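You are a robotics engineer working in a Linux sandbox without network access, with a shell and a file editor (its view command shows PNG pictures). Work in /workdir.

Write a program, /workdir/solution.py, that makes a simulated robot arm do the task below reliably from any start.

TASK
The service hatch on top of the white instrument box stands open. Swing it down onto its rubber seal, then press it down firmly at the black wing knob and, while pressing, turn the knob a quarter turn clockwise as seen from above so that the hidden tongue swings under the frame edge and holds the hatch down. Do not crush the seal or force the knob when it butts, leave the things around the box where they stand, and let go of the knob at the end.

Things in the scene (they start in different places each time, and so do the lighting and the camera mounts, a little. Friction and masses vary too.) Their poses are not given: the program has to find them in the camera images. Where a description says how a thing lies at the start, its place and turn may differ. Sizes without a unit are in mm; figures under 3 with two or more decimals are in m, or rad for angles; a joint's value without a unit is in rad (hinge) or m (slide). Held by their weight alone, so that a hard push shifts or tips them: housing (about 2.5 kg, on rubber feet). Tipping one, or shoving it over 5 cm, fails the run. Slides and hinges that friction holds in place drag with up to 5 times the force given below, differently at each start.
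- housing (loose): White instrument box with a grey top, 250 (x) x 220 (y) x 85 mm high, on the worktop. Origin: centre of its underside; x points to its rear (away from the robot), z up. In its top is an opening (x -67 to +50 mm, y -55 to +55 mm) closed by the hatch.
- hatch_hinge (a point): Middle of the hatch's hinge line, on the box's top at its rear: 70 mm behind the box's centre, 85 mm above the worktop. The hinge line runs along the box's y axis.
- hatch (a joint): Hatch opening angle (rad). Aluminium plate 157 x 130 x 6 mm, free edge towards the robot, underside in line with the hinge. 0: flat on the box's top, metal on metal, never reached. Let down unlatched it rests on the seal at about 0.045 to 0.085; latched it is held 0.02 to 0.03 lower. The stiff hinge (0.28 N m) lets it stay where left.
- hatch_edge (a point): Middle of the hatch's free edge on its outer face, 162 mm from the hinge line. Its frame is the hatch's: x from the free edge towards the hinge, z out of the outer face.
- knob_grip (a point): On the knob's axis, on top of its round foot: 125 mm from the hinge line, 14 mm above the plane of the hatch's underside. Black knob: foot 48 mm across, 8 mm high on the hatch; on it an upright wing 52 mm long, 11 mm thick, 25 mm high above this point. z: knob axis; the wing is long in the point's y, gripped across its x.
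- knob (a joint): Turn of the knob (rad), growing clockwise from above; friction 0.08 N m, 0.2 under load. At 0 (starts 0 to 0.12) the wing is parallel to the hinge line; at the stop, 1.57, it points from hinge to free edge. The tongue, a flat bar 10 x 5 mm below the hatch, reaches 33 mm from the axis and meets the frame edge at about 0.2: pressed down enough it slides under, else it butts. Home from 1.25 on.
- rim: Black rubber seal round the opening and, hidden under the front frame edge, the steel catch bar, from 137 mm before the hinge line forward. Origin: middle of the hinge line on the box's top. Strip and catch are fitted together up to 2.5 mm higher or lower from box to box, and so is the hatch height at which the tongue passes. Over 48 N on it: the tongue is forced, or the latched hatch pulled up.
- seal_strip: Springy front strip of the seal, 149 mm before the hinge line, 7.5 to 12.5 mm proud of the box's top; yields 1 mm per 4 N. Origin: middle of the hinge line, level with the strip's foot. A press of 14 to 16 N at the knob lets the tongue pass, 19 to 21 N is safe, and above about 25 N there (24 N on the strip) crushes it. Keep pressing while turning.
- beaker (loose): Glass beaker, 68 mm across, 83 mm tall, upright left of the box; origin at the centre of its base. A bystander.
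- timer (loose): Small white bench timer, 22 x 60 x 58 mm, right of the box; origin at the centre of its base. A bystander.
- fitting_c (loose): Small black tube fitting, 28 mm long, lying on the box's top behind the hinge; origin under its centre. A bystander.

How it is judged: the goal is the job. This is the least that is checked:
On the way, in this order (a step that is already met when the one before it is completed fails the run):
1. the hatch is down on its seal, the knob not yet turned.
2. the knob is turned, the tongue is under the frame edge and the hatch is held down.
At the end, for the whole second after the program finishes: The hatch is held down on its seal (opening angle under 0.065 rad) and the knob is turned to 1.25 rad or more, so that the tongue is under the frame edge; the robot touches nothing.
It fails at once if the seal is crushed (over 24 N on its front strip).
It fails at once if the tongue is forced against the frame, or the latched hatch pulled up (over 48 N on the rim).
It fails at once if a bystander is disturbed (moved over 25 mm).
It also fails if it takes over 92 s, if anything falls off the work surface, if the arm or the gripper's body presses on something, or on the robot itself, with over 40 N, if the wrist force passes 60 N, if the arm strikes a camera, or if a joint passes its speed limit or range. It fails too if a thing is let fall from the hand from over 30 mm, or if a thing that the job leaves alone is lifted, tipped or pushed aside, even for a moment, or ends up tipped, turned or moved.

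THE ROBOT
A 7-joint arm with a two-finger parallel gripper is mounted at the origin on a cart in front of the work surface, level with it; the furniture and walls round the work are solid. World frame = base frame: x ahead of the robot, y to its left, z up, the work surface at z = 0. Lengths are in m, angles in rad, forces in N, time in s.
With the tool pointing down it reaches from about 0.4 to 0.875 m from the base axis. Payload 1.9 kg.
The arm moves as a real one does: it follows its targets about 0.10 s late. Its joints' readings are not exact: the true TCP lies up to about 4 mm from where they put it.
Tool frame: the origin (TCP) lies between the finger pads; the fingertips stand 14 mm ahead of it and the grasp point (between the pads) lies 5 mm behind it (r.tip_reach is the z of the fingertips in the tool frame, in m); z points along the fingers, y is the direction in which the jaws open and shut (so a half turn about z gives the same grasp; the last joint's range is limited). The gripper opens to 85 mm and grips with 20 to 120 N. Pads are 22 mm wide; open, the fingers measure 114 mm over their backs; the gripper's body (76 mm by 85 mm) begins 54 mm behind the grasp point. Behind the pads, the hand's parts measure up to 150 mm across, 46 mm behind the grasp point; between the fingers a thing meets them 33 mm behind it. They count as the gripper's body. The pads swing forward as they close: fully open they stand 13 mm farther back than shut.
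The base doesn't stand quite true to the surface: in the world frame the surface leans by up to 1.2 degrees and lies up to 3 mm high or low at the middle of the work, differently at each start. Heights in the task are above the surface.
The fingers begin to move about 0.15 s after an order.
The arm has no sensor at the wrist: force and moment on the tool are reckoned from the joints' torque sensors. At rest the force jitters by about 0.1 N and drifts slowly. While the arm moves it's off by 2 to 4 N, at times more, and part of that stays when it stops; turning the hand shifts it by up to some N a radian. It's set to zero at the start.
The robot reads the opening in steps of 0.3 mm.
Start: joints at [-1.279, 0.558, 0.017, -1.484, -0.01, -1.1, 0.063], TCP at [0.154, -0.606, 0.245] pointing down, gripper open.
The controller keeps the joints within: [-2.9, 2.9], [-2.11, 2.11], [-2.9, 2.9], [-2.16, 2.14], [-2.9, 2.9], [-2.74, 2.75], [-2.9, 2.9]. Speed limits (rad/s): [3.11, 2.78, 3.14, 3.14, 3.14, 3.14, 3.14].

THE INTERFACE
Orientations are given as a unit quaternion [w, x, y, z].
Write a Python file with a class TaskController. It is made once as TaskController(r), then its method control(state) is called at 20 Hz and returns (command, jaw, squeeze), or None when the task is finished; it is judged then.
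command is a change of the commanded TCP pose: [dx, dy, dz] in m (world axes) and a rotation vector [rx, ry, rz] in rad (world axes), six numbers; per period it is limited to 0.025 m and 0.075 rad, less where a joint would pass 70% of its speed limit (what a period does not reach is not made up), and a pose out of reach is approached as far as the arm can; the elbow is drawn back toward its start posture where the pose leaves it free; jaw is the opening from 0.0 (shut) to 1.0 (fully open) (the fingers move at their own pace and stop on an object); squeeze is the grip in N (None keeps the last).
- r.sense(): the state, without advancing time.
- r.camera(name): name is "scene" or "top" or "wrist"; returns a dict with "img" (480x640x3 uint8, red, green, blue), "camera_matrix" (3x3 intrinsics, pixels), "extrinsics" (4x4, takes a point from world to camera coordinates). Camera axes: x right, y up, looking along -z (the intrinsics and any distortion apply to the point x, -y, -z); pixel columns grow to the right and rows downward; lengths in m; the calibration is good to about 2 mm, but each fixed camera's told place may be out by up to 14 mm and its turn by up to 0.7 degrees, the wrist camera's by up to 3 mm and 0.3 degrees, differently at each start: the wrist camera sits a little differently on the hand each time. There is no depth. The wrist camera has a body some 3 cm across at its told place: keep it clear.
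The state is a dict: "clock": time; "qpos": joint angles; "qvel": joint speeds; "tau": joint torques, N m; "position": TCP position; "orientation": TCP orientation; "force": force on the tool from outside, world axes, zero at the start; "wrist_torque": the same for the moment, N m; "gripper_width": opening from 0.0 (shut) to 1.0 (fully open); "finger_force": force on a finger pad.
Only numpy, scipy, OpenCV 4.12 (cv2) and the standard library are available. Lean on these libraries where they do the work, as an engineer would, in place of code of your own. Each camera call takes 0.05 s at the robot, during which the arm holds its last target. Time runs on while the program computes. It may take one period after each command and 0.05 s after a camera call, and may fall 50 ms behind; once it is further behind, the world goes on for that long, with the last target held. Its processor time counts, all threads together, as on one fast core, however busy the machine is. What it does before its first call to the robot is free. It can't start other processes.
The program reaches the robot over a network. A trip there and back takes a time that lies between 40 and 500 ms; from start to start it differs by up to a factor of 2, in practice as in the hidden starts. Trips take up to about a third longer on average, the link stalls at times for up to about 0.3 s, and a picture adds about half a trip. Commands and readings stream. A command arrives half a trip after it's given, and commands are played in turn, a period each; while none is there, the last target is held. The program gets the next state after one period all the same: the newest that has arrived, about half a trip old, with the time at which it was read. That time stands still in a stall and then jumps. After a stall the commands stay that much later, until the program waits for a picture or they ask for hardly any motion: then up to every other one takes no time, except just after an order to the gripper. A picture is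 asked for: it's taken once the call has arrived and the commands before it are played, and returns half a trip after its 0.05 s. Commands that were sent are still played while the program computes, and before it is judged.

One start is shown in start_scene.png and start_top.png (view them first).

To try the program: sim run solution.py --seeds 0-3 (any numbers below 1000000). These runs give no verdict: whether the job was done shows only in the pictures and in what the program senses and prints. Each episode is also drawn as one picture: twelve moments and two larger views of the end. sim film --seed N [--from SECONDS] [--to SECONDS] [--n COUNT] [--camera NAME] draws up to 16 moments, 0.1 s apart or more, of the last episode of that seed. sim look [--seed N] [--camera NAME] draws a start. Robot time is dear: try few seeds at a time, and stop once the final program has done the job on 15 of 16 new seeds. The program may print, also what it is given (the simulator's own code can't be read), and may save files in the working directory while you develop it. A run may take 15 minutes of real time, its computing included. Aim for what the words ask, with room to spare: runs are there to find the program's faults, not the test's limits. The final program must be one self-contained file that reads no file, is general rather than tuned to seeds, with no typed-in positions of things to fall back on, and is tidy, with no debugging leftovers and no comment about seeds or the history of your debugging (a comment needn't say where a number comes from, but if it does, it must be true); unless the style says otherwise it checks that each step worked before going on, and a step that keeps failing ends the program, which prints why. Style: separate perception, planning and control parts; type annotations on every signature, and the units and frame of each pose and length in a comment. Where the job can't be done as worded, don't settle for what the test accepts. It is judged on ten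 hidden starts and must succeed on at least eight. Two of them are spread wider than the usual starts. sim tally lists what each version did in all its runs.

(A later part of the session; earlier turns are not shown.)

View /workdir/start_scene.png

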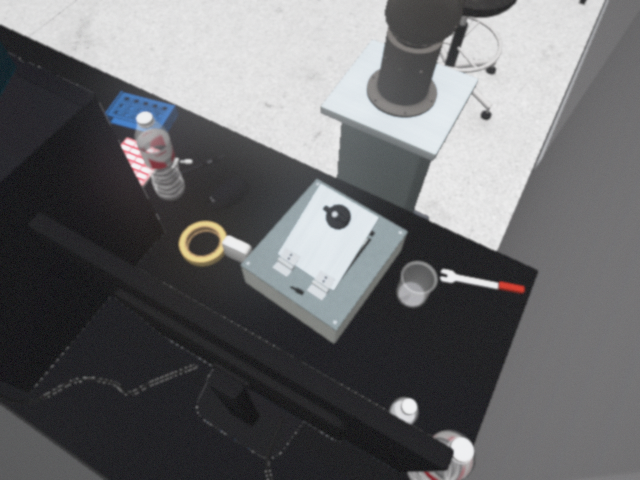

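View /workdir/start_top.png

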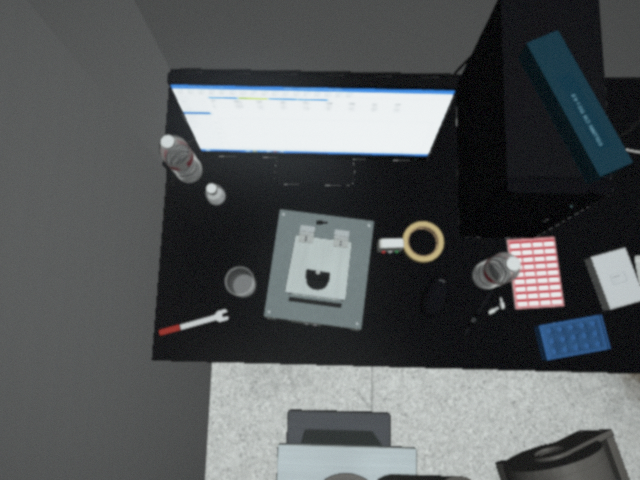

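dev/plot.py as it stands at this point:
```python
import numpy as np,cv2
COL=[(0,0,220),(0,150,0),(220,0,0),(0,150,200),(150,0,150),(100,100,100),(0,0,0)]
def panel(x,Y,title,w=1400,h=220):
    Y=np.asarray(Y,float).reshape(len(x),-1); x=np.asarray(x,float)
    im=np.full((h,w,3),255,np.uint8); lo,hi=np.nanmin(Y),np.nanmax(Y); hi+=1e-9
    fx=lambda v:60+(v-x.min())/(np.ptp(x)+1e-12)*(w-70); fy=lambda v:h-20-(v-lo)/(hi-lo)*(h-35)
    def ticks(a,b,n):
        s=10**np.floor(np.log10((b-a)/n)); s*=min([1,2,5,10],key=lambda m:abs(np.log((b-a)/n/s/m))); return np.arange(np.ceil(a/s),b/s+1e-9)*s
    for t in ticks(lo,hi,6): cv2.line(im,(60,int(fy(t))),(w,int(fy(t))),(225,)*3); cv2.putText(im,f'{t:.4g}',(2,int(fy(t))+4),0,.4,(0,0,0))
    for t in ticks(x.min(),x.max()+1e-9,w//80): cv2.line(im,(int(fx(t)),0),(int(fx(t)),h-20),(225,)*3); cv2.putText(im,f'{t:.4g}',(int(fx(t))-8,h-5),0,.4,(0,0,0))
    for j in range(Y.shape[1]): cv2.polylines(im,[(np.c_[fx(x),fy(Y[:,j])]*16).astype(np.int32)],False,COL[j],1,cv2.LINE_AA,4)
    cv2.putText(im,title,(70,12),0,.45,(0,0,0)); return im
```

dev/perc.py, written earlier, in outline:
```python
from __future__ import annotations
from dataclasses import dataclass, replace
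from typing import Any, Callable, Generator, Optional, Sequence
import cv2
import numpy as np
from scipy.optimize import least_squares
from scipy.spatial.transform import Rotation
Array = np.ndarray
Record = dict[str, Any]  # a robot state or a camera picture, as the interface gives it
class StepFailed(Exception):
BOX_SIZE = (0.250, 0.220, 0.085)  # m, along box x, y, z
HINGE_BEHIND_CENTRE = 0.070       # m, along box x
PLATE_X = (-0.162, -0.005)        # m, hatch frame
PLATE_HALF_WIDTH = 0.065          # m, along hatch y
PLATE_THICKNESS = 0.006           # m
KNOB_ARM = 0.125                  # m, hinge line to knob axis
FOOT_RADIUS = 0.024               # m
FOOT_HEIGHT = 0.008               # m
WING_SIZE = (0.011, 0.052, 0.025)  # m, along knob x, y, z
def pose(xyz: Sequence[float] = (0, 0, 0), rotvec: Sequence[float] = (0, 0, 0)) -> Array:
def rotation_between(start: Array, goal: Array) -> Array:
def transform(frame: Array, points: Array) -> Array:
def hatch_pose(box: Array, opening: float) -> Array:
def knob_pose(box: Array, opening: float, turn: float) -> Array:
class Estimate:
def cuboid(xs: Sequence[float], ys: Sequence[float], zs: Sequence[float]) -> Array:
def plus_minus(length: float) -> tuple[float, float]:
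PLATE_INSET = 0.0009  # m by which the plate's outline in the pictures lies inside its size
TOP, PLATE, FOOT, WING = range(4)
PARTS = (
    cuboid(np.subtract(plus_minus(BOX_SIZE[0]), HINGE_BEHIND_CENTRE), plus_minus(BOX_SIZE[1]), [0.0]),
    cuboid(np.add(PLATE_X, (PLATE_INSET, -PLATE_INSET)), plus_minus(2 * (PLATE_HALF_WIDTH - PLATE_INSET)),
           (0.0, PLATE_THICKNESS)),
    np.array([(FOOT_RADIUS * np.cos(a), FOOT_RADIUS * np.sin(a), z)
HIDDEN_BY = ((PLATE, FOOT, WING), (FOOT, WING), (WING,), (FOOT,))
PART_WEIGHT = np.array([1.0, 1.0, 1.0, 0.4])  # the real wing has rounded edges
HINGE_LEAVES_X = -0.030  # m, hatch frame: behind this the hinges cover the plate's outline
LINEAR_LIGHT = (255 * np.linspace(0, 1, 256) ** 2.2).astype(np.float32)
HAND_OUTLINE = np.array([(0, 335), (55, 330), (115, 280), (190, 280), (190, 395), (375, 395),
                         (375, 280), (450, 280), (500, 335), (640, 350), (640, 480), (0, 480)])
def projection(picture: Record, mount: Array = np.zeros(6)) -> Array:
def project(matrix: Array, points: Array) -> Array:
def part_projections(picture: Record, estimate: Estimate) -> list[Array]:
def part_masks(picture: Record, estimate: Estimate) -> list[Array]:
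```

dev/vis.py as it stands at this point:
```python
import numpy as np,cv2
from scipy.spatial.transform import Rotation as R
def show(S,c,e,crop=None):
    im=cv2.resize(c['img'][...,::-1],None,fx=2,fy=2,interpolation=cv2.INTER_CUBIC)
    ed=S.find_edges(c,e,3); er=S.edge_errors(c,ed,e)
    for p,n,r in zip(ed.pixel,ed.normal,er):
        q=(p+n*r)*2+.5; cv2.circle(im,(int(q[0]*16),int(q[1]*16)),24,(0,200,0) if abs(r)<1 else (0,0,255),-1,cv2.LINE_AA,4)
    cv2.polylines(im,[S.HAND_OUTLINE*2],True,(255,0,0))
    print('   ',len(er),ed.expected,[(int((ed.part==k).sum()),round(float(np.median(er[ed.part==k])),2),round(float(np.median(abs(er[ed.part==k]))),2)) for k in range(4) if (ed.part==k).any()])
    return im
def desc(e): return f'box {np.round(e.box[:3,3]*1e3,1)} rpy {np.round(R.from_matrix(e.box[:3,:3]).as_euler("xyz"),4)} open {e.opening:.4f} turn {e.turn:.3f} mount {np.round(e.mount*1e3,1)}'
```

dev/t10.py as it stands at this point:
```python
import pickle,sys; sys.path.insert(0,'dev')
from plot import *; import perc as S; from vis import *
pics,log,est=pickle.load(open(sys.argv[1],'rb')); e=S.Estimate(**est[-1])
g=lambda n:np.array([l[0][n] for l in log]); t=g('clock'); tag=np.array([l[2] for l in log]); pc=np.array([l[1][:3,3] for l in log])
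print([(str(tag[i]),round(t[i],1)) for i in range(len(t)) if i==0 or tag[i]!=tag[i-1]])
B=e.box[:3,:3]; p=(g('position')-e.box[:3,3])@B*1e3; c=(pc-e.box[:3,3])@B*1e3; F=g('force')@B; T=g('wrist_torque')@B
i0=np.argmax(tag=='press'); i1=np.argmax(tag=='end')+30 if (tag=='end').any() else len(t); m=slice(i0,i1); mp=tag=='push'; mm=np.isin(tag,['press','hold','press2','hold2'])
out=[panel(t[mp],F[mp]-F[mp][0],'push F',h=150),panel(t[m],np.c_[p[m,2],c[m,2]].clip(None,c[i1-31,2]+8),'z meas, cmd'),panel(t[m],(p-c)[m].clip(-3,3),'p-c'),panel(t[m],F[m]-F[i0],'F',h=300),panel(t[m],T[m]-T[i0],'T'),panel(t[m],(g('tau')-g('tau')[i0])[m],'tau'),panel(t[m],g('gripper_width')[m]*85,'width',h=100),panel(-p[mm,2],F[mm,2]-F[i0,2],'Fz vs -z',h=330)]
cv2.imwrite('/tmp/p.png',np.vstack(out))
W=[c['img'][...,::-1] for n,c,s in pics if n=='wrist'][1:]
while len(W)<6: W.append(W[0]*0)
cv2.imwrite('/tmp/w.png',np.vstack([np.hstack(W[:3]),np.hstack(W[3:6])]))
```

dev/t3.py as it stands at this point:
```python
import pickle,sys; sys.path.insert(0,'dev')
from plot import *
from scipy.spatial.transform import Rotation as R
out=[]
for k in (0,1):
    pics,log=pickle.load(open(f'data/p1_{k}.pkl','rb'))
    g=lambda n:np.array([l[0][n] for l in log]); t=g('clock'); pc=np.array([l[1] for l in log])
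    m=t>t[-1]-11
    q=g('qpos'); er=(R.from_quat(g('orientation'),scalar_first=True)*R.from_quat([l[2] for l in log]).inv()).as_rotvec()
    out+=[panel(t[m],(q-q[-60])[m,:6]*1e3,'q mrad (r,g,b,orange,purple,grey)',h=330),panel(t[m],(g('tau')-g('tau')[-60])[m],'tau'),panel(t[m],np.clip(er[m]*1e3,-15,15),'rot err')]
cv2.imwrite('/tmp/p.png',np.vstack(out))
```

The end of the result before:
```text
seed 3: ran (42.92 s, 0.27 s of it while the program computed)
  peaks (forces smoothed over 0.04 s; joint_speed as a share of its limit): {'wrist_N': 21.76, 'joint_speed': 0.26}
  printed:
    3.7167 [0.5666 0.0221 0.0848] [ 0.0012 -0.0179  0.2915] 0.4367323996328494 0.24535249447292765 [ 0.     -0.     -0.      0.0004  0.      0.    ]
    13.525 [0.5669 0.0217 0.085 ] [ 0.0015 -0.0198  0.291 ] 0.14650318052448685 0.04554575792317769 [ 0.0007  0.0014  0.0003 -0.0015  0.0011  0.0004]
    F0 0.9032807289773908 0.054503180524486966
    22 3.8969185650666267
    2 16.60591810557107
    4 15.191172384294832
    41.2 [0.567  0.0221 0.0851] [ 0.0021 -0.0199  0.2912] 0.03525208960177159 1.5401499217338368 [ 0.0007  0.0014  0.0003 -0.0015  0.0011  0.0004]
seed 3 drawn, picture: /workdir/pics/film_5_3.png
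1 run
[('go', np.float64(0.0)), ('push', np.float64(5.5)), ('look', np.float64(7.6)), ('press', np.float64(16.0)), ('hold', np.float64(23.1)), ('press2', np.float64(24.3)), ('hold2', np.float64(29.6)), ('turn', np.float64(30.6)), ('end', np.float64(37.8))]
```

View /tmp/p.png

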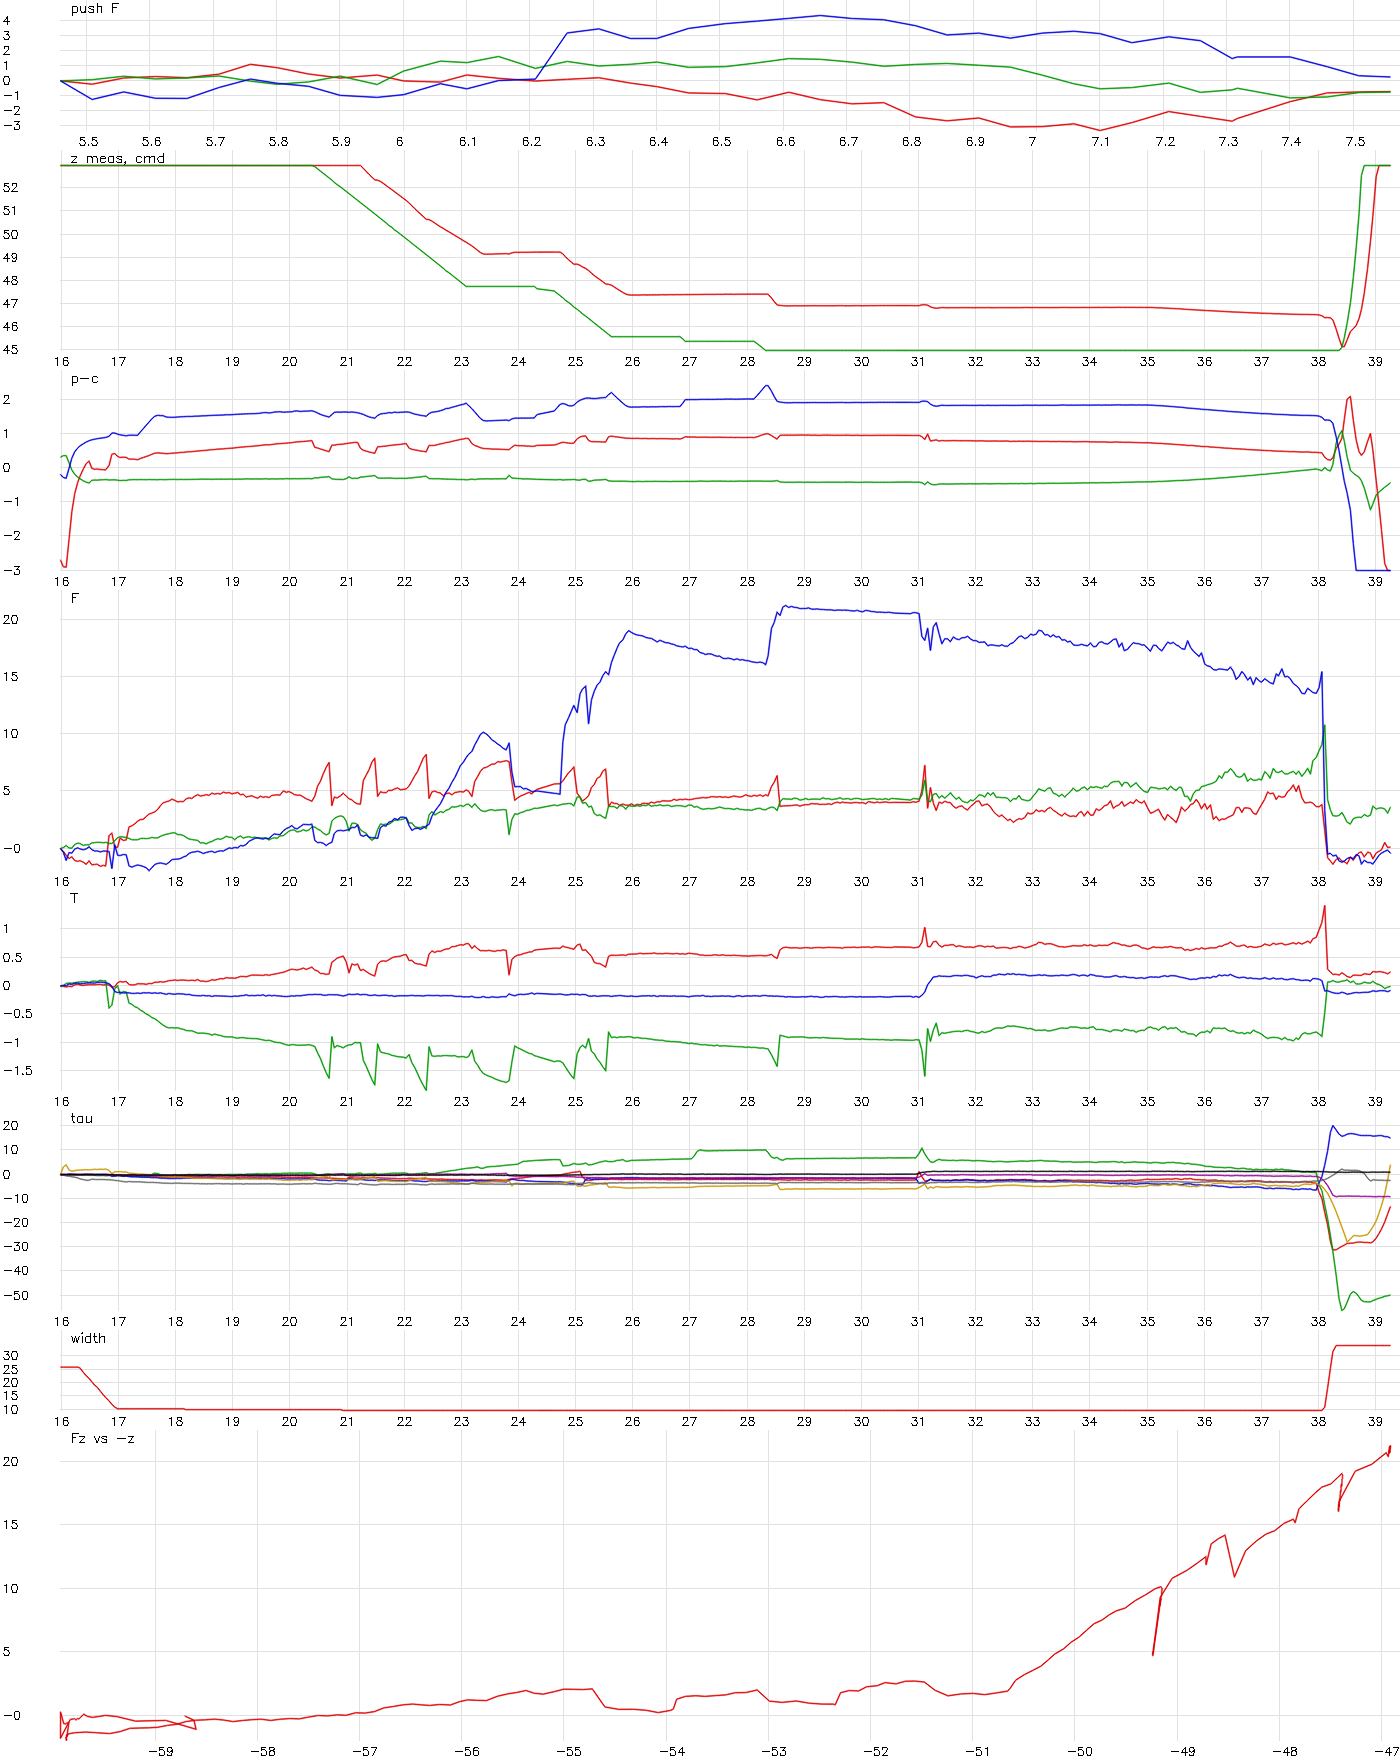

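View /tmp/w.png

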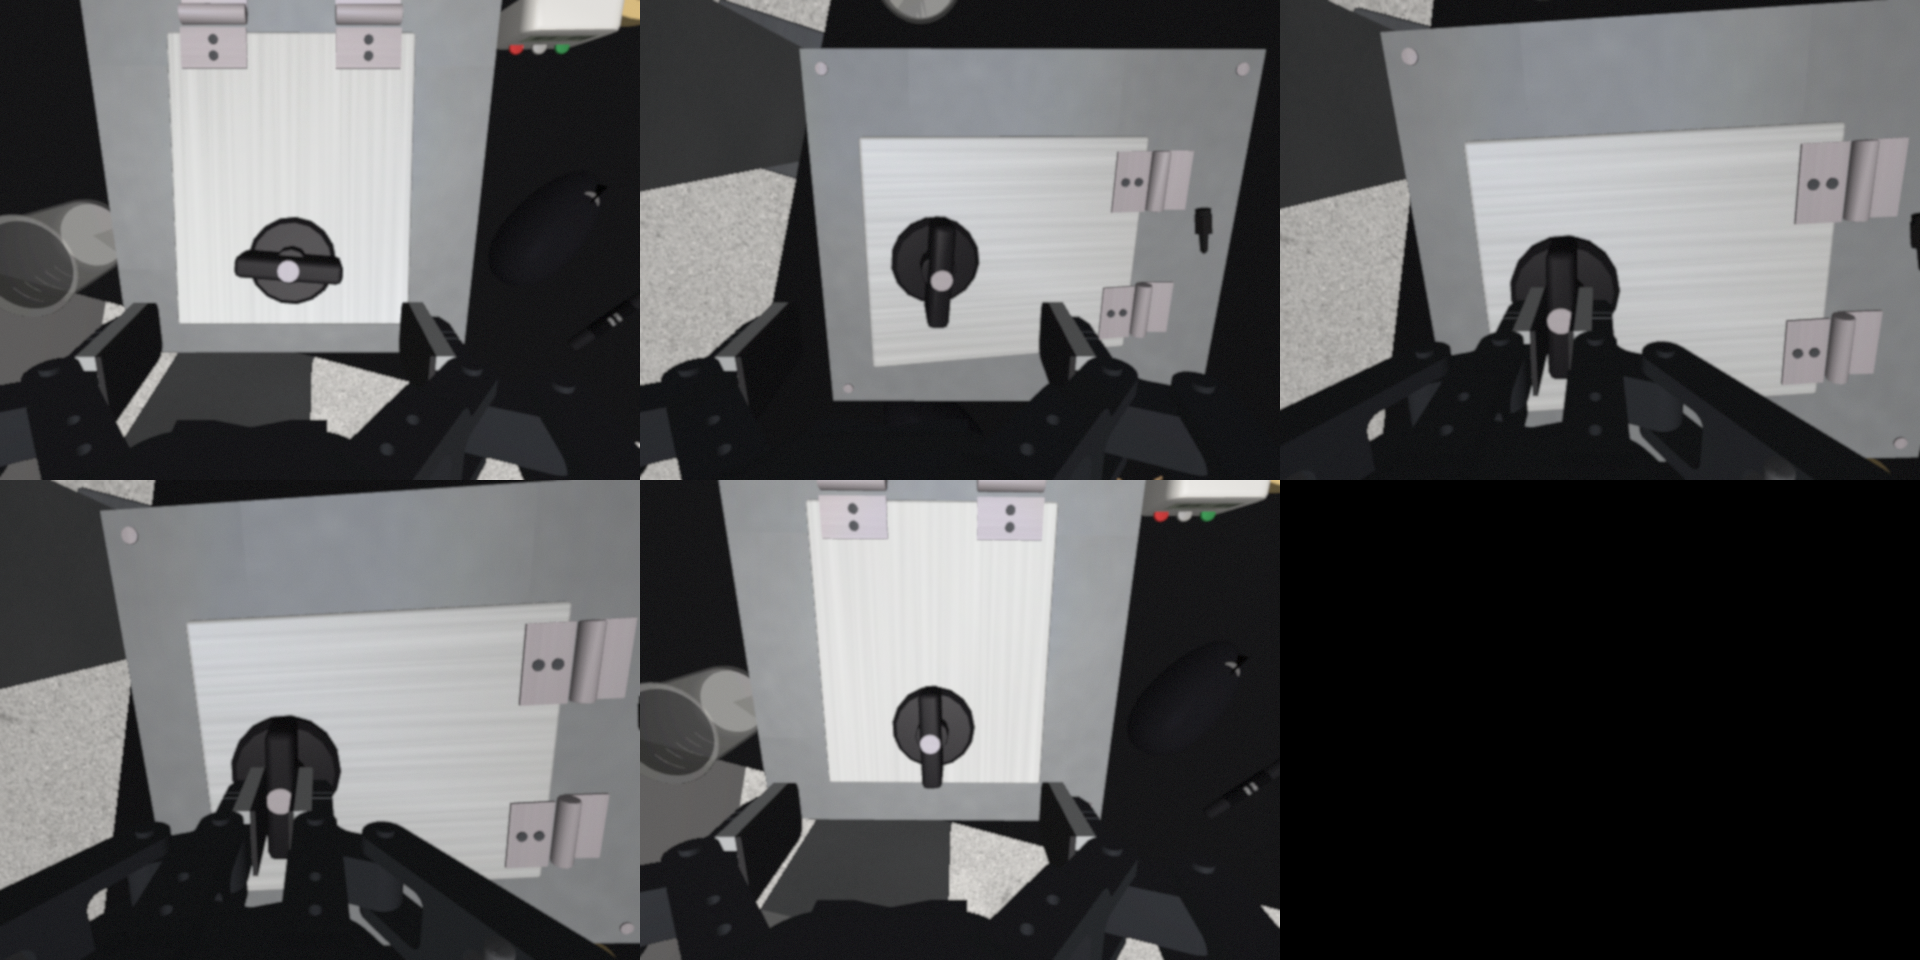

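```bash
cd /workdir; cat >> dev/part_perc.py <<'E'
def inspect(pictures: Sequence[Record], last: Estimate) -> Estimate:
    """New estimate from close wrist pictures, after hatch or knob have been moved."""
    guess = match_knob(pictures[0], [replace(last, turn=turn) for turn in np.arange(0, 1.65, 0.1)])
    return fit_model(pictures, guess)


E
cat > dev/part_ctrl.py <<'E'
# --------------------------------------------------------------------------------------
# Planning
# --------------------------------------------------------------------------------------
PAD_HALF_WIDTH = 0.011   # m, along tool x
TRAVEL_RADIUS = 0.48     # m from the base axis, for the swing over to the box
TRAVEL_HEIGHT = 0.38     # m, world z
SURVEY_PLACE = (-0.105, 0.0, 0.265)              # m, TCP in the box frame
PUSH_SPOT = (-0.150, -0.047, PLATE_THICKNESS)    # m, hatch frame, beside the knob
HOVER_HEIGHT = 0.070     # m, TCP above the knob's foot
HOVER_TILT = -0.05       # rad about box y
PINCH_LENGTH = 0.012     # m of the wing's top between the pads, so that the grip can pivot

AJAR = 0.145             # rad, opening at which the wing is gripped, well above the seal
SEAL_BELOW = 0.11        # rad, the seal is never met above this opening
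LATCHED = 0.04           # rad, usual opening of the pressed hatch
KNOB_FREE = 0.05         # rad, tongue clear of the frame
KNOB_UNDER = 0.45        # rad, tongue well under the frame
KNOB_HOME = 1.555        # rad, just short of the stop

# A joint that reverses sticks and throws the TCP off by over 1 mm, more than the seal
# allows.  Leaning the hand outwards as it presses moves shoulder and elbow the same way
# as the clockwise turn does, so neither reverses while the seal is loaded.
LEAN_PER_OPENING = 0.4   # rad of tilt about box y per rad that the hatch closes

SEAL_RATE = (4400.0, 5700.0)  # N/m felt at the knob: with the give of grip and feet, and without
PRESS_FORCES = (19.5, 21.5)   # N at the knob on top of the hinge's drag, first and later tries


def hand_down(frame: Array, xyz: Sequence[float], yaw: float) -> Array:
    """World tool pose at `xyz` (m) in `frame`, pointing down its z, tool x at `yaw` (rad)."""
    return frame @ pose(xyz, (0, 0, yaw)) @ pose(rotvec=(np.pi, 0, 0))


def raised(tool: Array, height: float) -> Array:
    """World tool pose lifted by `height` (m) along world z."""
    return pose((0, 0, height)) @ tool


def travel_pose(start: Array, goal: Array) -> Array:
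    """World tool pose half way round the base between two others, high and drawn in."""
    bearing = np.mean([np.arctan2(tool[1, 3], tool[0, 3]) for tool in (start, goal)])
    return hand_down(pose(rotvec=(0, 0, bearing)), (TRAVEL_RADIUS, 0, TRAVEL_HEIGHT), 0)


def push_pose(box: Array, opening: float, tip_reach: float) -> Array:
    """World tool pose with the shut fingertips' near edge on the plate at `opening` (rad)."""
    spot = transform(pose(rotvec=(0, opening, 0)), np.array(PUSH_SPOT))
    return hand_down(box, spot + (PAD_HALF_WIDTH, 0, tip_reach), 0)


def hover_pose(box: Array, opening: float, yaw: float) -> Array:
    """World tool pose for a close look at the knob, tool x at `yaw` (rad) from box x."""
    foot = knob_pose(np.eye(4), opening, 0)[:3, 3]
    return hand_down(box @ pose(foot + (0, 0, HOVER_HEIGHT), (0, HOVER_TILT, 0)), (0, 0, 0), yaw)


def grip_pose(box: Array, opening: float, turn: float, tip_reach: float) -> Array:
    """World tool pose that holds the wing at a hatch opening and a knob turn (rad)."""
    pivot = transform(knob_pose(np.eye(4), opening, 0), np.array([0, 0, WING_SIZE[2] - PINCH_LENGTH / 2]))
    tilt = LATCHED + LEAN_PER_OPENING * (LATCHED - opening)
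    return hand_down(box @ pose(pivot, (0, tilt, 0)), (0, 0, tip_reach - PINCH_LENGTH / 2), np.pi / 2 - turn)


class PressCurve:
    """Force against depth while the knob goes down: level hinge drag, then the seal's ramp.

    Hinge drag is unknown and fades at rest, so only samples taken on the way down are kept
    and the seal's load is reckoned from the bend in the curve.
    """

    def __init__(self, box: Array) -> None:
        self.down = -box[:3, 2]  # world unit vector
        pivot = transform(knob_pose(np.eye(4), LATCHED, 0), np.array([0, 0, WING_SIZE[2] - PINCH_LENGTH / 2]))
        # World vector that weighs a force by its moment about the hinge, as if at the knob.
        self.lever = box[:3, :3] @ np.array([pivot[2], 0, -pivot[0]]) / KNOB_ARM
        self.depths: list[float] = []  # m
        self.forces: list[float] = []  # N

    def depth(self, state: Record) -> float:
        """Place (m) of the TCP down the box's z axis, from an arbitrary zero."""
        return float(state["position"] @ self.down)

    def force(self, state: Record) -> float:
        """Press (N) at the knob, with the sensor's offset still in it."""
        return float(state["force"] @ self.lever)

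    def add(self, state: Record) -> None:
        """Keep the state if it lies deeper than all before it."""
        if not self.depths or self.depth(state) > self.depths[-1] + 2e-5:
            self.depths.append(self.depth(state))
            self.forces.append(self.force(state))

    def rise(self) -> float:
        """How far (N) the newest force stands above that of a few millimetres earlier."""
        back = self.depths[-1] - np.array(self.depths)
        earlier = np.array(self.forces)[(back > 0.0015) & (back < 0.004)]
        return float(np.mean(self.forces[-2:]) - np.median(earlier)) if len(earlier) else 0.0

    def fit(self, felt_at: float) -> tuple[float, float, float]:
        """Drag level (N), depth of the seal's top (m) and its rate (N/m).

        `felt_at` is the depth (m) at which the seal was first felt.
        """
        depths, forces = np.array(self.depths) - felt_at, np.array(self.forces)
        depths, forces = depths[depths > -0.004], forces[depths > -0.004]

        def residuals(curve: Array) -> Array:
            level, bend, rate = curve
            return level + rate * np.maximum(depths - bend, 0) - forces

        level, bend, rate = least_squares(
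            residuals, (np.median(forces[:10]), -0.001, np.mean(SEAL_RATE)), x_scale=(1, 2e-4, 500),
            bounds=((-np.inf, -0.0025, SEAL_RATE[0]), (np.inf, 0.0, SEAL_RATE[1])), loss="soft_l1").x
        return level, felt_at + bend, rate


# --------------------------------------------------------------------------------------
# Control
# --------------------------------------------------------------------------------------
PERIOD = 0.05         # s
JAW_SPAN = 0.085      # m
JAW_CLEAR = 0.032     # m, opening that clears the wing
SQUEEZE = 40.0        # N; light, so that a butting knob pries the jaws open
BUMP_FORCE = 22.0     # N of upward force that stops a move
SEAL_FELT = 5.0       # N of rise that mean the seal is reached
PRESS_CEILING = 24.0  # N over the hinge's drag at which the hand eases off
PRESS_SPEED = 0.002   # m/s
TURN_RATES = (0.08, 0.35)  # rad/s while the tongue enters, and once it is under
TORQUE_LIMITS = (0.6, 1.0)  # N m on the knob, likewise
LAST_START = 62.0     # s, a latching try begun later could not finish in time

Command = tuple[Array, float, float]
Steps = Generator[Command, None, Any]  # yields one command a period


class Arm:
    """Streams tool poses and jaw openings to the robot."""

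    def __init__(self, state: Record) -> None:
        self.state = state
        turn = Rotation.from_quat(state["orientation"], scalar_first=True).as_rotvec()
        self.target = pose(state["position"], turn)  # commanded world tool pose
        self.jaw = JAW_SPAN                          # m, commanded opening

    @property
    def width(self) -> float:
        """Measured opening of the jaws (m)."""
        return self.state["gripper_width"] * JAW_SPAN

    def step(self, goal: Array) -> Steps:
        """Command a nearby world tool pose for one period."""
        change = np.concatenate([goal[:3, 3] - self.target[:3, 3], rotation_between(self.target, goal)])
        self.target = goal
        yield change, self.jaw / JAW_SPAN, SQUEEZE

    def hold(self, duration: float) -> Steps:
        """Keep the target for `duration` (s)."""
        for _ in range(round(duration / PERIOD)):
            yield from self.step(self.target)

    def settle(self, watch: Optional[Callable[[Record], None]] = None) -> Steps:
        """Wait until the commands under way are played and the TCP stands still."""
        seen = [self.state]
        for count in range(50):
            yield from self.step(self.target)
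            if watch:
                watch(self.state)
            if self.state["clock"] > seen[-1]["clock"]:
                seen.append(self.state)
            if len(seen) > 16 and np.linalg.norm(seen[-1]["position"] - seen[-5]["position"]) < 2e-4:
                return

    def follow(self, path: Callable[[float], Array], duration: float) -> Steps:
        """Run smoothly along world tool poses path(0) to path(1) in `duration` (s); stop at a bump."""
        count = int(np.ceil(max(duration, 0.4) / PERIOD))
        unloaded = self.state["force"][2]
        for share in np.arange(1, count + 1) / count:
            yield from self.step(path(share * share * (3 - 2 * share)))
            if self.state["force"][2] - unloaded > BUMP_FORCE:
                raise StepFailed("the hand ran into something")

    def move(self, goal: Array, speed: float) -> Steps:
        """Go straight to a world tool pose at up to `speed` (m/s) and 0.9 rad/s."""
        start = self.target
        shift, turn = goal[:3, 3] - start[:3, 3], rotation_between(start, goal)

        def path(share: float) -> Array:
            between = pose(rotvec=share * turn) @ start
            between[:3, 3] = start[:3, 3] + share * shift
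            return between

        yield from self.follow(path, 1.5 * max(np.linalg.norm(shift) / speed, np.linalg.norm(turn) / 0.9))


class TaskController:
    """Runs the job: find the box, swing the hatch down, press, turn, let go and check."""

    def __init__(self, r: Any) -> None:
        self.robot = r
        self.arm = Arm(r.sense())
        self.seen: Estimate  # newest estimate, set by locate()
        self.opening = 0.0   # rad, hatch opening commanded through the gripped wing
        self.steps = self.run()

    def control(self, state: Record) -> Optional[Command]:
        """The next command, or None when the job has ended."""
        self.arm.state = state
        return next(self.steps, None)

    def report(self, message: str) -> None:
        print(f"{self.arm.state['clock']:5.1f} s  {message}")

    def run(self) -> Steps:
        try:
            yield from self.locate()
            yield from self.swing_down()
            yield from self.latch()
            self.report("done: the hatch is latched and the knob let go")
        except StepFailed as failure:
            self.report(f"giving up: {failure}")
            yield from self.withdraw()

    def locate(self) -> Steps:
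        """Find the box from the top camera, then measure it with the wrist camera."""
        for tries_left in (2, 1, 0):
            try:
                in_reach = np.array([0.6, 0.0])  # m, world x and y: middle of the arm's work area
                box = find_box(self.robot.camera("top"), in_reach, 0.35, np.radians(np.arange(-54, 55, 3)))
                view = hand_down(box, np.add(SURVEY_PLACE, (0, 0, 0.02 * (2 - tries_left))), 0)
                if np.linalg.norm(view[:3, 3] - self.arm.target[:3, 3]) > 0.2:
                    yield from self.arm.move(travel_pose(self.arm.target, view), 0.35)
                yield from self.arm.move(view, 0.35)
                yield from self.arm.settle()
                self.seen = survey(self.robot.camera("wrist"), box)
                self.report(f"hinge at {np.round(self.seen.box[:3, 3], 3)} m, "
                            f"hatch open {self.seen.opening:.2f} rad")
                return
            except StepFailed as failure:
                if not tries_left:
                    raise
                self.report(f"looking again: {failure}")
                yield from self.arm.move(travel_pose(self.arm.target, self.arm.target), 0.35)

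    def look(self, opening: float, yaws: Sequence[float]) -> Steps:
        """Measure hatch and knob from close by, with the hand at each of `yaws` (rad, box frame)."""
        self.arm.jaw = JAW_SPAN
        for tries_left in (1, 0):
            pictures = []
            for yaw in yaws:
                yield from self.arm.move(hover_pose(self.seen.box, opening, yaw), 0.1)
                yield from self.arm.settle()
                pictures.append(self.robot.camera("wrist"))
            try:
                self.seen = inspect(pictures, replace(self.seen, opening=opening))
                self.report(f"hatch at {self.seen.opening:.3f} rad, knob at {self.seen.turn:.2f} rad")
                return
            except StepFailed as failure:
                if not tries_left:
                    raise
                self.report(f"looking again: {failure}")

    def swing_down(self) -> Steps:
        """Push the hatch with the shut fingertips until it is just ajar."""
        for _ in range(3):
            box, start, tip = self.seen.box, self.seen.opening + 0.12, self.robot.tip_reach
            self.arm.jaw = 0.0
            yield from self.arm.move(raised(push_pose(box, start, tip), 0.04), 0.25)
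            yield from self.arm.move(push_pose(box, start, tip), 0.1)
            yield from self.arm.follow(lambda share: push_pose(box, start + share * (AJAR - start), tip),
                                       (start - AJAR) / 0.2)
            yield from self.arm.hold(0.3)
            yield from self.arm.move(raised(self.arm.target, 0.05), 0.1)
            yield from self.look(AJAR, (0.0, np.pi / 2))
            if self.seen.opening < AJAR + 0.05:
                return
        raise StepFailed("the hatch does not stay down")

    def latch(self) -> Steps:
        """Press and turn until the pictures show the knob home and the hatch held."""
        for force in (PRESS_FORCES[0], PRESS_FORCES[1], PRESS_FORCES[1]):
            if self.arm.state["clock"] > LAST_START:
                break
            begun = self.seen.turn > KNOB_UNDER - 0.1 and self.seen.opening < SEAL_BELOW
            turn = self.seen.turn if begun else KNOB_FREE
            try:
                free_torque = yield from self.grip_wing(turn)
                curve = PressCurve(self.seen.box)
                level = yield from (self.press_latched(curve, turn) if begun else self.press_seal(curve, force))
                yield from self.turn_knob(curve, level, turn, free_torque)
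                turn = KNOB_HOME
            except StepFailed as failure:
                self.report(f"letting go: {failure}")
            yield from self.withdraw()
            yield from self.look(self.opening, (0.0,) if turn == KNOB_HOME else (0.0, np.pi / 2))
            if self.seen.turn > KNOB_HOME - 0.15 and self.seen.opening < 0.075:
                return
        raise StepFailed("the hatch could not be latched")

    def wing_pose(self, turn: float) -> Array:
        """World tool pose on the wing at the commanded opening and a knob turn (rad)."""
        return grip_pose(self.seen.box, self.opening, turn, self.robot.tip_reach)

    def grip_wing(self, turn: float) -> Steps:
        """Pinch the wing's top at `turn` (rad); returns the upward torque reading (N m) before it."""
        self.opening = self.seen.opening
        self.arm.jaw = JAW_CLEAR
        yield from self.arm.move(raised(self.wing_pose(turn), 0.0), 0.05)
        yield from self.arm.settle()
        free_torque = self.arm.state["wrist_torque"][2]
        for self.arm.jaw in np.linspace(JAW_CLEAR, 0.0, 24):
            yield from self.arm.hold(PERIOD)
        yield from self.arm.hold(0.6)
        if abs(self.arm.width - WING_SIZE[0]) > 0.004:
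            raise StepFailed(f"the jaws closed to {1000 * self.arm.width:.1f} mm, not on the wing")
        return free_torque

    def lower(self, curve: PressCurve, distance: float, turn: float) -> Steps:
        """Take the knob down by `distance` (m) in one period and note the force."""
        clock = self.arm.state["clock"]
        self.opening -= distance / KNOB_ARM
        yield from self.arm.step(self.wing_pose(turn))
        if self.arm.state["clock"] == clock:  # the link has stalled: do not press on blind
            yield from self.arm.hold(PERIOD)
        curve.add(self.arm.state)

    def press_seal(self, curve: PressCurve, force: float) -> Steps:
        """Let the hatch down on its seal and load that with `force` (N); returns the drag level (N)."""
        if self.opening < AJAR - 0.02:
            self.opening = AJAR + 0.02
            yield from self.arm.move(self.wing_pose(KNOB_FREE), 0.015)
            yield from self.arm.settle()
        unloaded = curve.force(self.arm.state)
        while True:
            yield from self.lower(curve, PRESS_SPEED * PERIOD, KNOB_FREE)
            if self.opening < SEAL_BELOW and curve.rise() > SEAL_FELT:
                break
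            if curve.force(self.arm.state) - unloaded > BUMP_FORCE:
                raise StepFailed("the hatch jams above its seal")
            if self.opening < -0.01:
                raise StepFailed("no seal felt")
        felt_at = curve.depths[-1]
        for _ in range(6):
            yield from self.arm.settle(curve.add)
            level, seal_top, rate = curve.fit(felt_at)
            sunk = curve.depth(self.arm.state) - seal_top
            missing = force / rate - sunk
            if missing < 0.0002:
                self.report(f"pressed {1000 * sunk:.1f} mm past the seal's top, {rate * sunk:.1f} N")
                return level
            count = int(np.ceil(missing / (PRESS_SPEED * PERIOD)))
            for _ in range(count):
                yield from self.lower(curve, missing / count, KNOB_FREE)
        raise StepFailed("the press does not build up")

    def press_latched(self, curve: PressCurve, turn: float) -> Steps:
        """Take the load off a tongue that is already under; returns the unloaded reading (N)."""
        unloaded = curve.force(self.arm.state)
        for _ in range(60):
            yield from self.lower(curve, 0.4 * PRESS_SPEED * PERIOD, turn)
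            if curve.force(self.arm.state) - unloaded > 8.0:
                return unloaded
        raise StepFailed("the press does not build up")

    def turn_knob(self, curve: PressCurve, level: float, turn: float, free_torque: float) -> Steps:
        """Turn from `turn` (rad) to home at the present depth, slowly while the tongue enters.

        `level` (N) and `free_torque` (N m) are the readings without seal load and knob torque.
        """
        stages = (KNOB_UNDER - 0.1, KNOB_UNDER + 0.3)  # rad
        while turn < KNOB_HOME:
            turn = min(turn + np.interp(turn, stages, TURN_RATES) * PERIOD, KNOB_HOME)
            if curve.force(self.arm.state) - level > PRESS_CEILING:
                self.opening += 0.5 * PRESS_SPEED * PERIOD / KNOB_ARM
            yield from self.arm.step(self.wing_pose(turn))
            torque = self.arm.state["wrist_torque"][2] - free_torque
            if torque > np.interp(turn, stages, TORQUE_LIMITS) or self.arm.width > WING_SIZE[0] + 0.002:
                raise StepFailed(f"the knob butts at {turn:.2f} rad ({torque:.2f} N m)")

    def withdraw(self) -> Steps:
        """Open the jaws at once, before the stopping arm can sag, and lift the hand clear."""
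        self.arm.jaw = max(self.arm.jaw, JAW_CLEAR)
        yield from self.arm.hold(0.4)
        yield from self.arm.move(raised(self.arm.target, 0.04), 0.08)
E
cat > dev/wrap_tail.py <<'E'

import pickle,os
_Base=TaskController
class _R:
    def __init__(s,r,pics): s.r=r; s.pics=pics; s.tip_reach=r.tip_reach
    def sense(s): return s.r.sense()
    def camera(s,n):
        c=s.r.camera(n); s.pics.append((n,c,None)); return c
class TaskController(_Base):
    def __init__(s,r):
        s.pics=[]; s.log=[]; s.est=[]; super().__init__(_R(r,s.pics)); s.k=None
    def tagname(s):
        g=s.steps; n=[]
        while g is not None: n.append(g.gi_code.co_name); g=g.gi_yieldfrom
        for a,b in (('withdraw','end'),('turn_knob','turn'),('press_seal','press'),('press_latched','press'),('grip_wing','grip'),('look','look'),('follow','push' if 'swing_down' in n and 'move' not in n else 'go')):
            if a in n: return b
        return 'go'
    def control(s,st):
        c=super().control(st)
        if hasattr(s,'seen') and (not s.est or s.est[-1]['box'] is not s.seen.box): s.est.append(dict(vars(s.seen)))
        if c is None:
            import time; f=f'/workdir/data/r_{st["qpos"][0]:.4f}_{s.est[0]["box"][1,3]:.3f}.pkl' if s.est else '/workdir/data/r_fail.pkl'
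            pickle.dump((s.pics,s.log,s.est),open(f,'wb')); print(f)
        else: s.log.append((st,s.arm.target,s.tagname()))
        return c
E
cat > dev/build.sh <<'E'
cd /workdir; cat dev/part_head.py dev/part_perc.py dev/part_ctrl.py > solution.py; cp solution.py dev/perc.py; cat solution.py dev/wrap_tail.py > dev/logged.py
E
cat > dev/t13.py <<'E'
import pickle,sys; sys.path.insert(0,'dev')
from plot import *; import perc as S; from vis import *
cols=[]
for f in sys.argv[1:]:
    pics,log,est=pickle.load(open(f,'rb')); e=S.Estimate(**est[1])
    for x in est: print(desc(S.Estimate(**x)))
    g=lambda n:np.array([l[0][n] for l in log]); t=g('clock'); tag=np.array([l[2] for l in log]); pc=np.array([l[1][:3,3] for l in log])
    B=e.box[:3,:3]; p=(g('position')-e.box[:3,3])@B*1e3; c=(pc-e.box[:3,3])@B*1e3; F=g('force')@B; T=g('wrist_torque')@B
    i0=np.argmax(tag=='press')-40; i1=np.nonzero(tag=='turn')[0][-1]+16 if (tag=='turn').any() else len(t); m=slice(i0,i1); mm=np.isin(tag,['press','turn'])
    cv=S.PressCurve(e.box); Fl=g('force')@cv.lever; w=1900//max(len(sys.argv)-1,1); zt=p[mm,2].min()
    cols.append(np.vstack([panel(t[m],np.c_[p[m,2],c[m,2]].clip(zt-2.5,zt+6),'z meas, cmd '+f,w),panel(t[m],(p-c)[m].clip(-3,3),'p-c',w,160),panel(t[m],np.c_[F[m]-F[i0],Fl[m]-Fl[i0]],'F, lever',w,280),panel(t[m],T[m,2]-T[i0,2],'Tz',w,140),panel(t[m],(g('tau')-g('tau')[i0])[m].clip(-30,30),'tau',w,160),panel(t[m],(g('gripper_width')[m]*85).clip(0,15),'width',w,100),panel(-p[mm,2],Fl[mm]-Fl[i0],'F vs -z',w,330)]))
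cv2.imwrite('/tmp/p.png',np.hstack(cols))
E
sh dev/build.sh; sim run dev/logged.py --seeds 1-2,4 || sim run dev/logged.py --seeds 1-2
```

```text
seed 1: ran (46.11 s, 0.05 s of it while the program computed)
  peaks (forces smoothed over 0.04 s; joint_speed as a share of its limit): {'wrist_N': 26.15, 'joint_speed': 0.25}
  printed:
      5.2 s  hinge at [0.662 0.193 0.086] m, hatch open 0.40 rad
     16.5 s  hatch at 0.149 rad, knob at 0.01 rad
     32.9 s  pressed 4.4 mm past the seal's top, 19.7 N
     44.4 s  hatch at 0.020 rad, knob at 1.53 rad
     44.4 s  done: the hatch is latched and the knob let go
    /workdir/data/r_0.4002_0.193.pkl
seed 2: ran (46.75 s, 0.07 s of it while the program computed)
  peaks (forces smoothed over 0.04 s; joint_speed as a share of its limit): {'wrist_N': 23.76, 'joint_speed': 0.25}
  printed:
      5.2 s  hinge at [0.663 0.135 0.087] m, hatch open 0.69 rad
     17.4 s  hatch at 0.147 rad, knob at 0.03 rad
     33.6 s  pressed 3.7 mm past the seal's top, 18.8 N
     45.0 s  hatch at 0.025 rad, knob at 1.53 rad
     45.0 s  done: the hatch is latched and the knob let go
    /workdir/data/r_0.4557_0.135.pkl
seed 4: ran (46.7 s, 0.19 s of it while the program computed)
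  peaks (forces smoothed over 0.04 s; joint_speed as a share of its limit): {'wrist_N': 28.32, 'joint_speed': 0.25}
  printed:
      5.1 s  hinge at [0.706 0.105 0.086] m, hatch open 0.70 rad
     17.4 s  hatch at 0.147 rad, knob at 0.01 rad
     33.4 s  pressed 4.5 mm past the seal's top, 19.9 N
     44.9 s  hatch at 0.032 rad, knob at 1.42 rad
     44.9 s  done: the hatch is latched and the knob let go
    /workdir/data/r_0.2957_0.105.pkl
seed 1 drawn, picture: /workdir/pics/film_8_1.png
seed 2 drawn, picture: /workdir/pics/film_8_2.png
seed 4 drawn, picture: /workdir/pics/film_8_4.png
3 run
```

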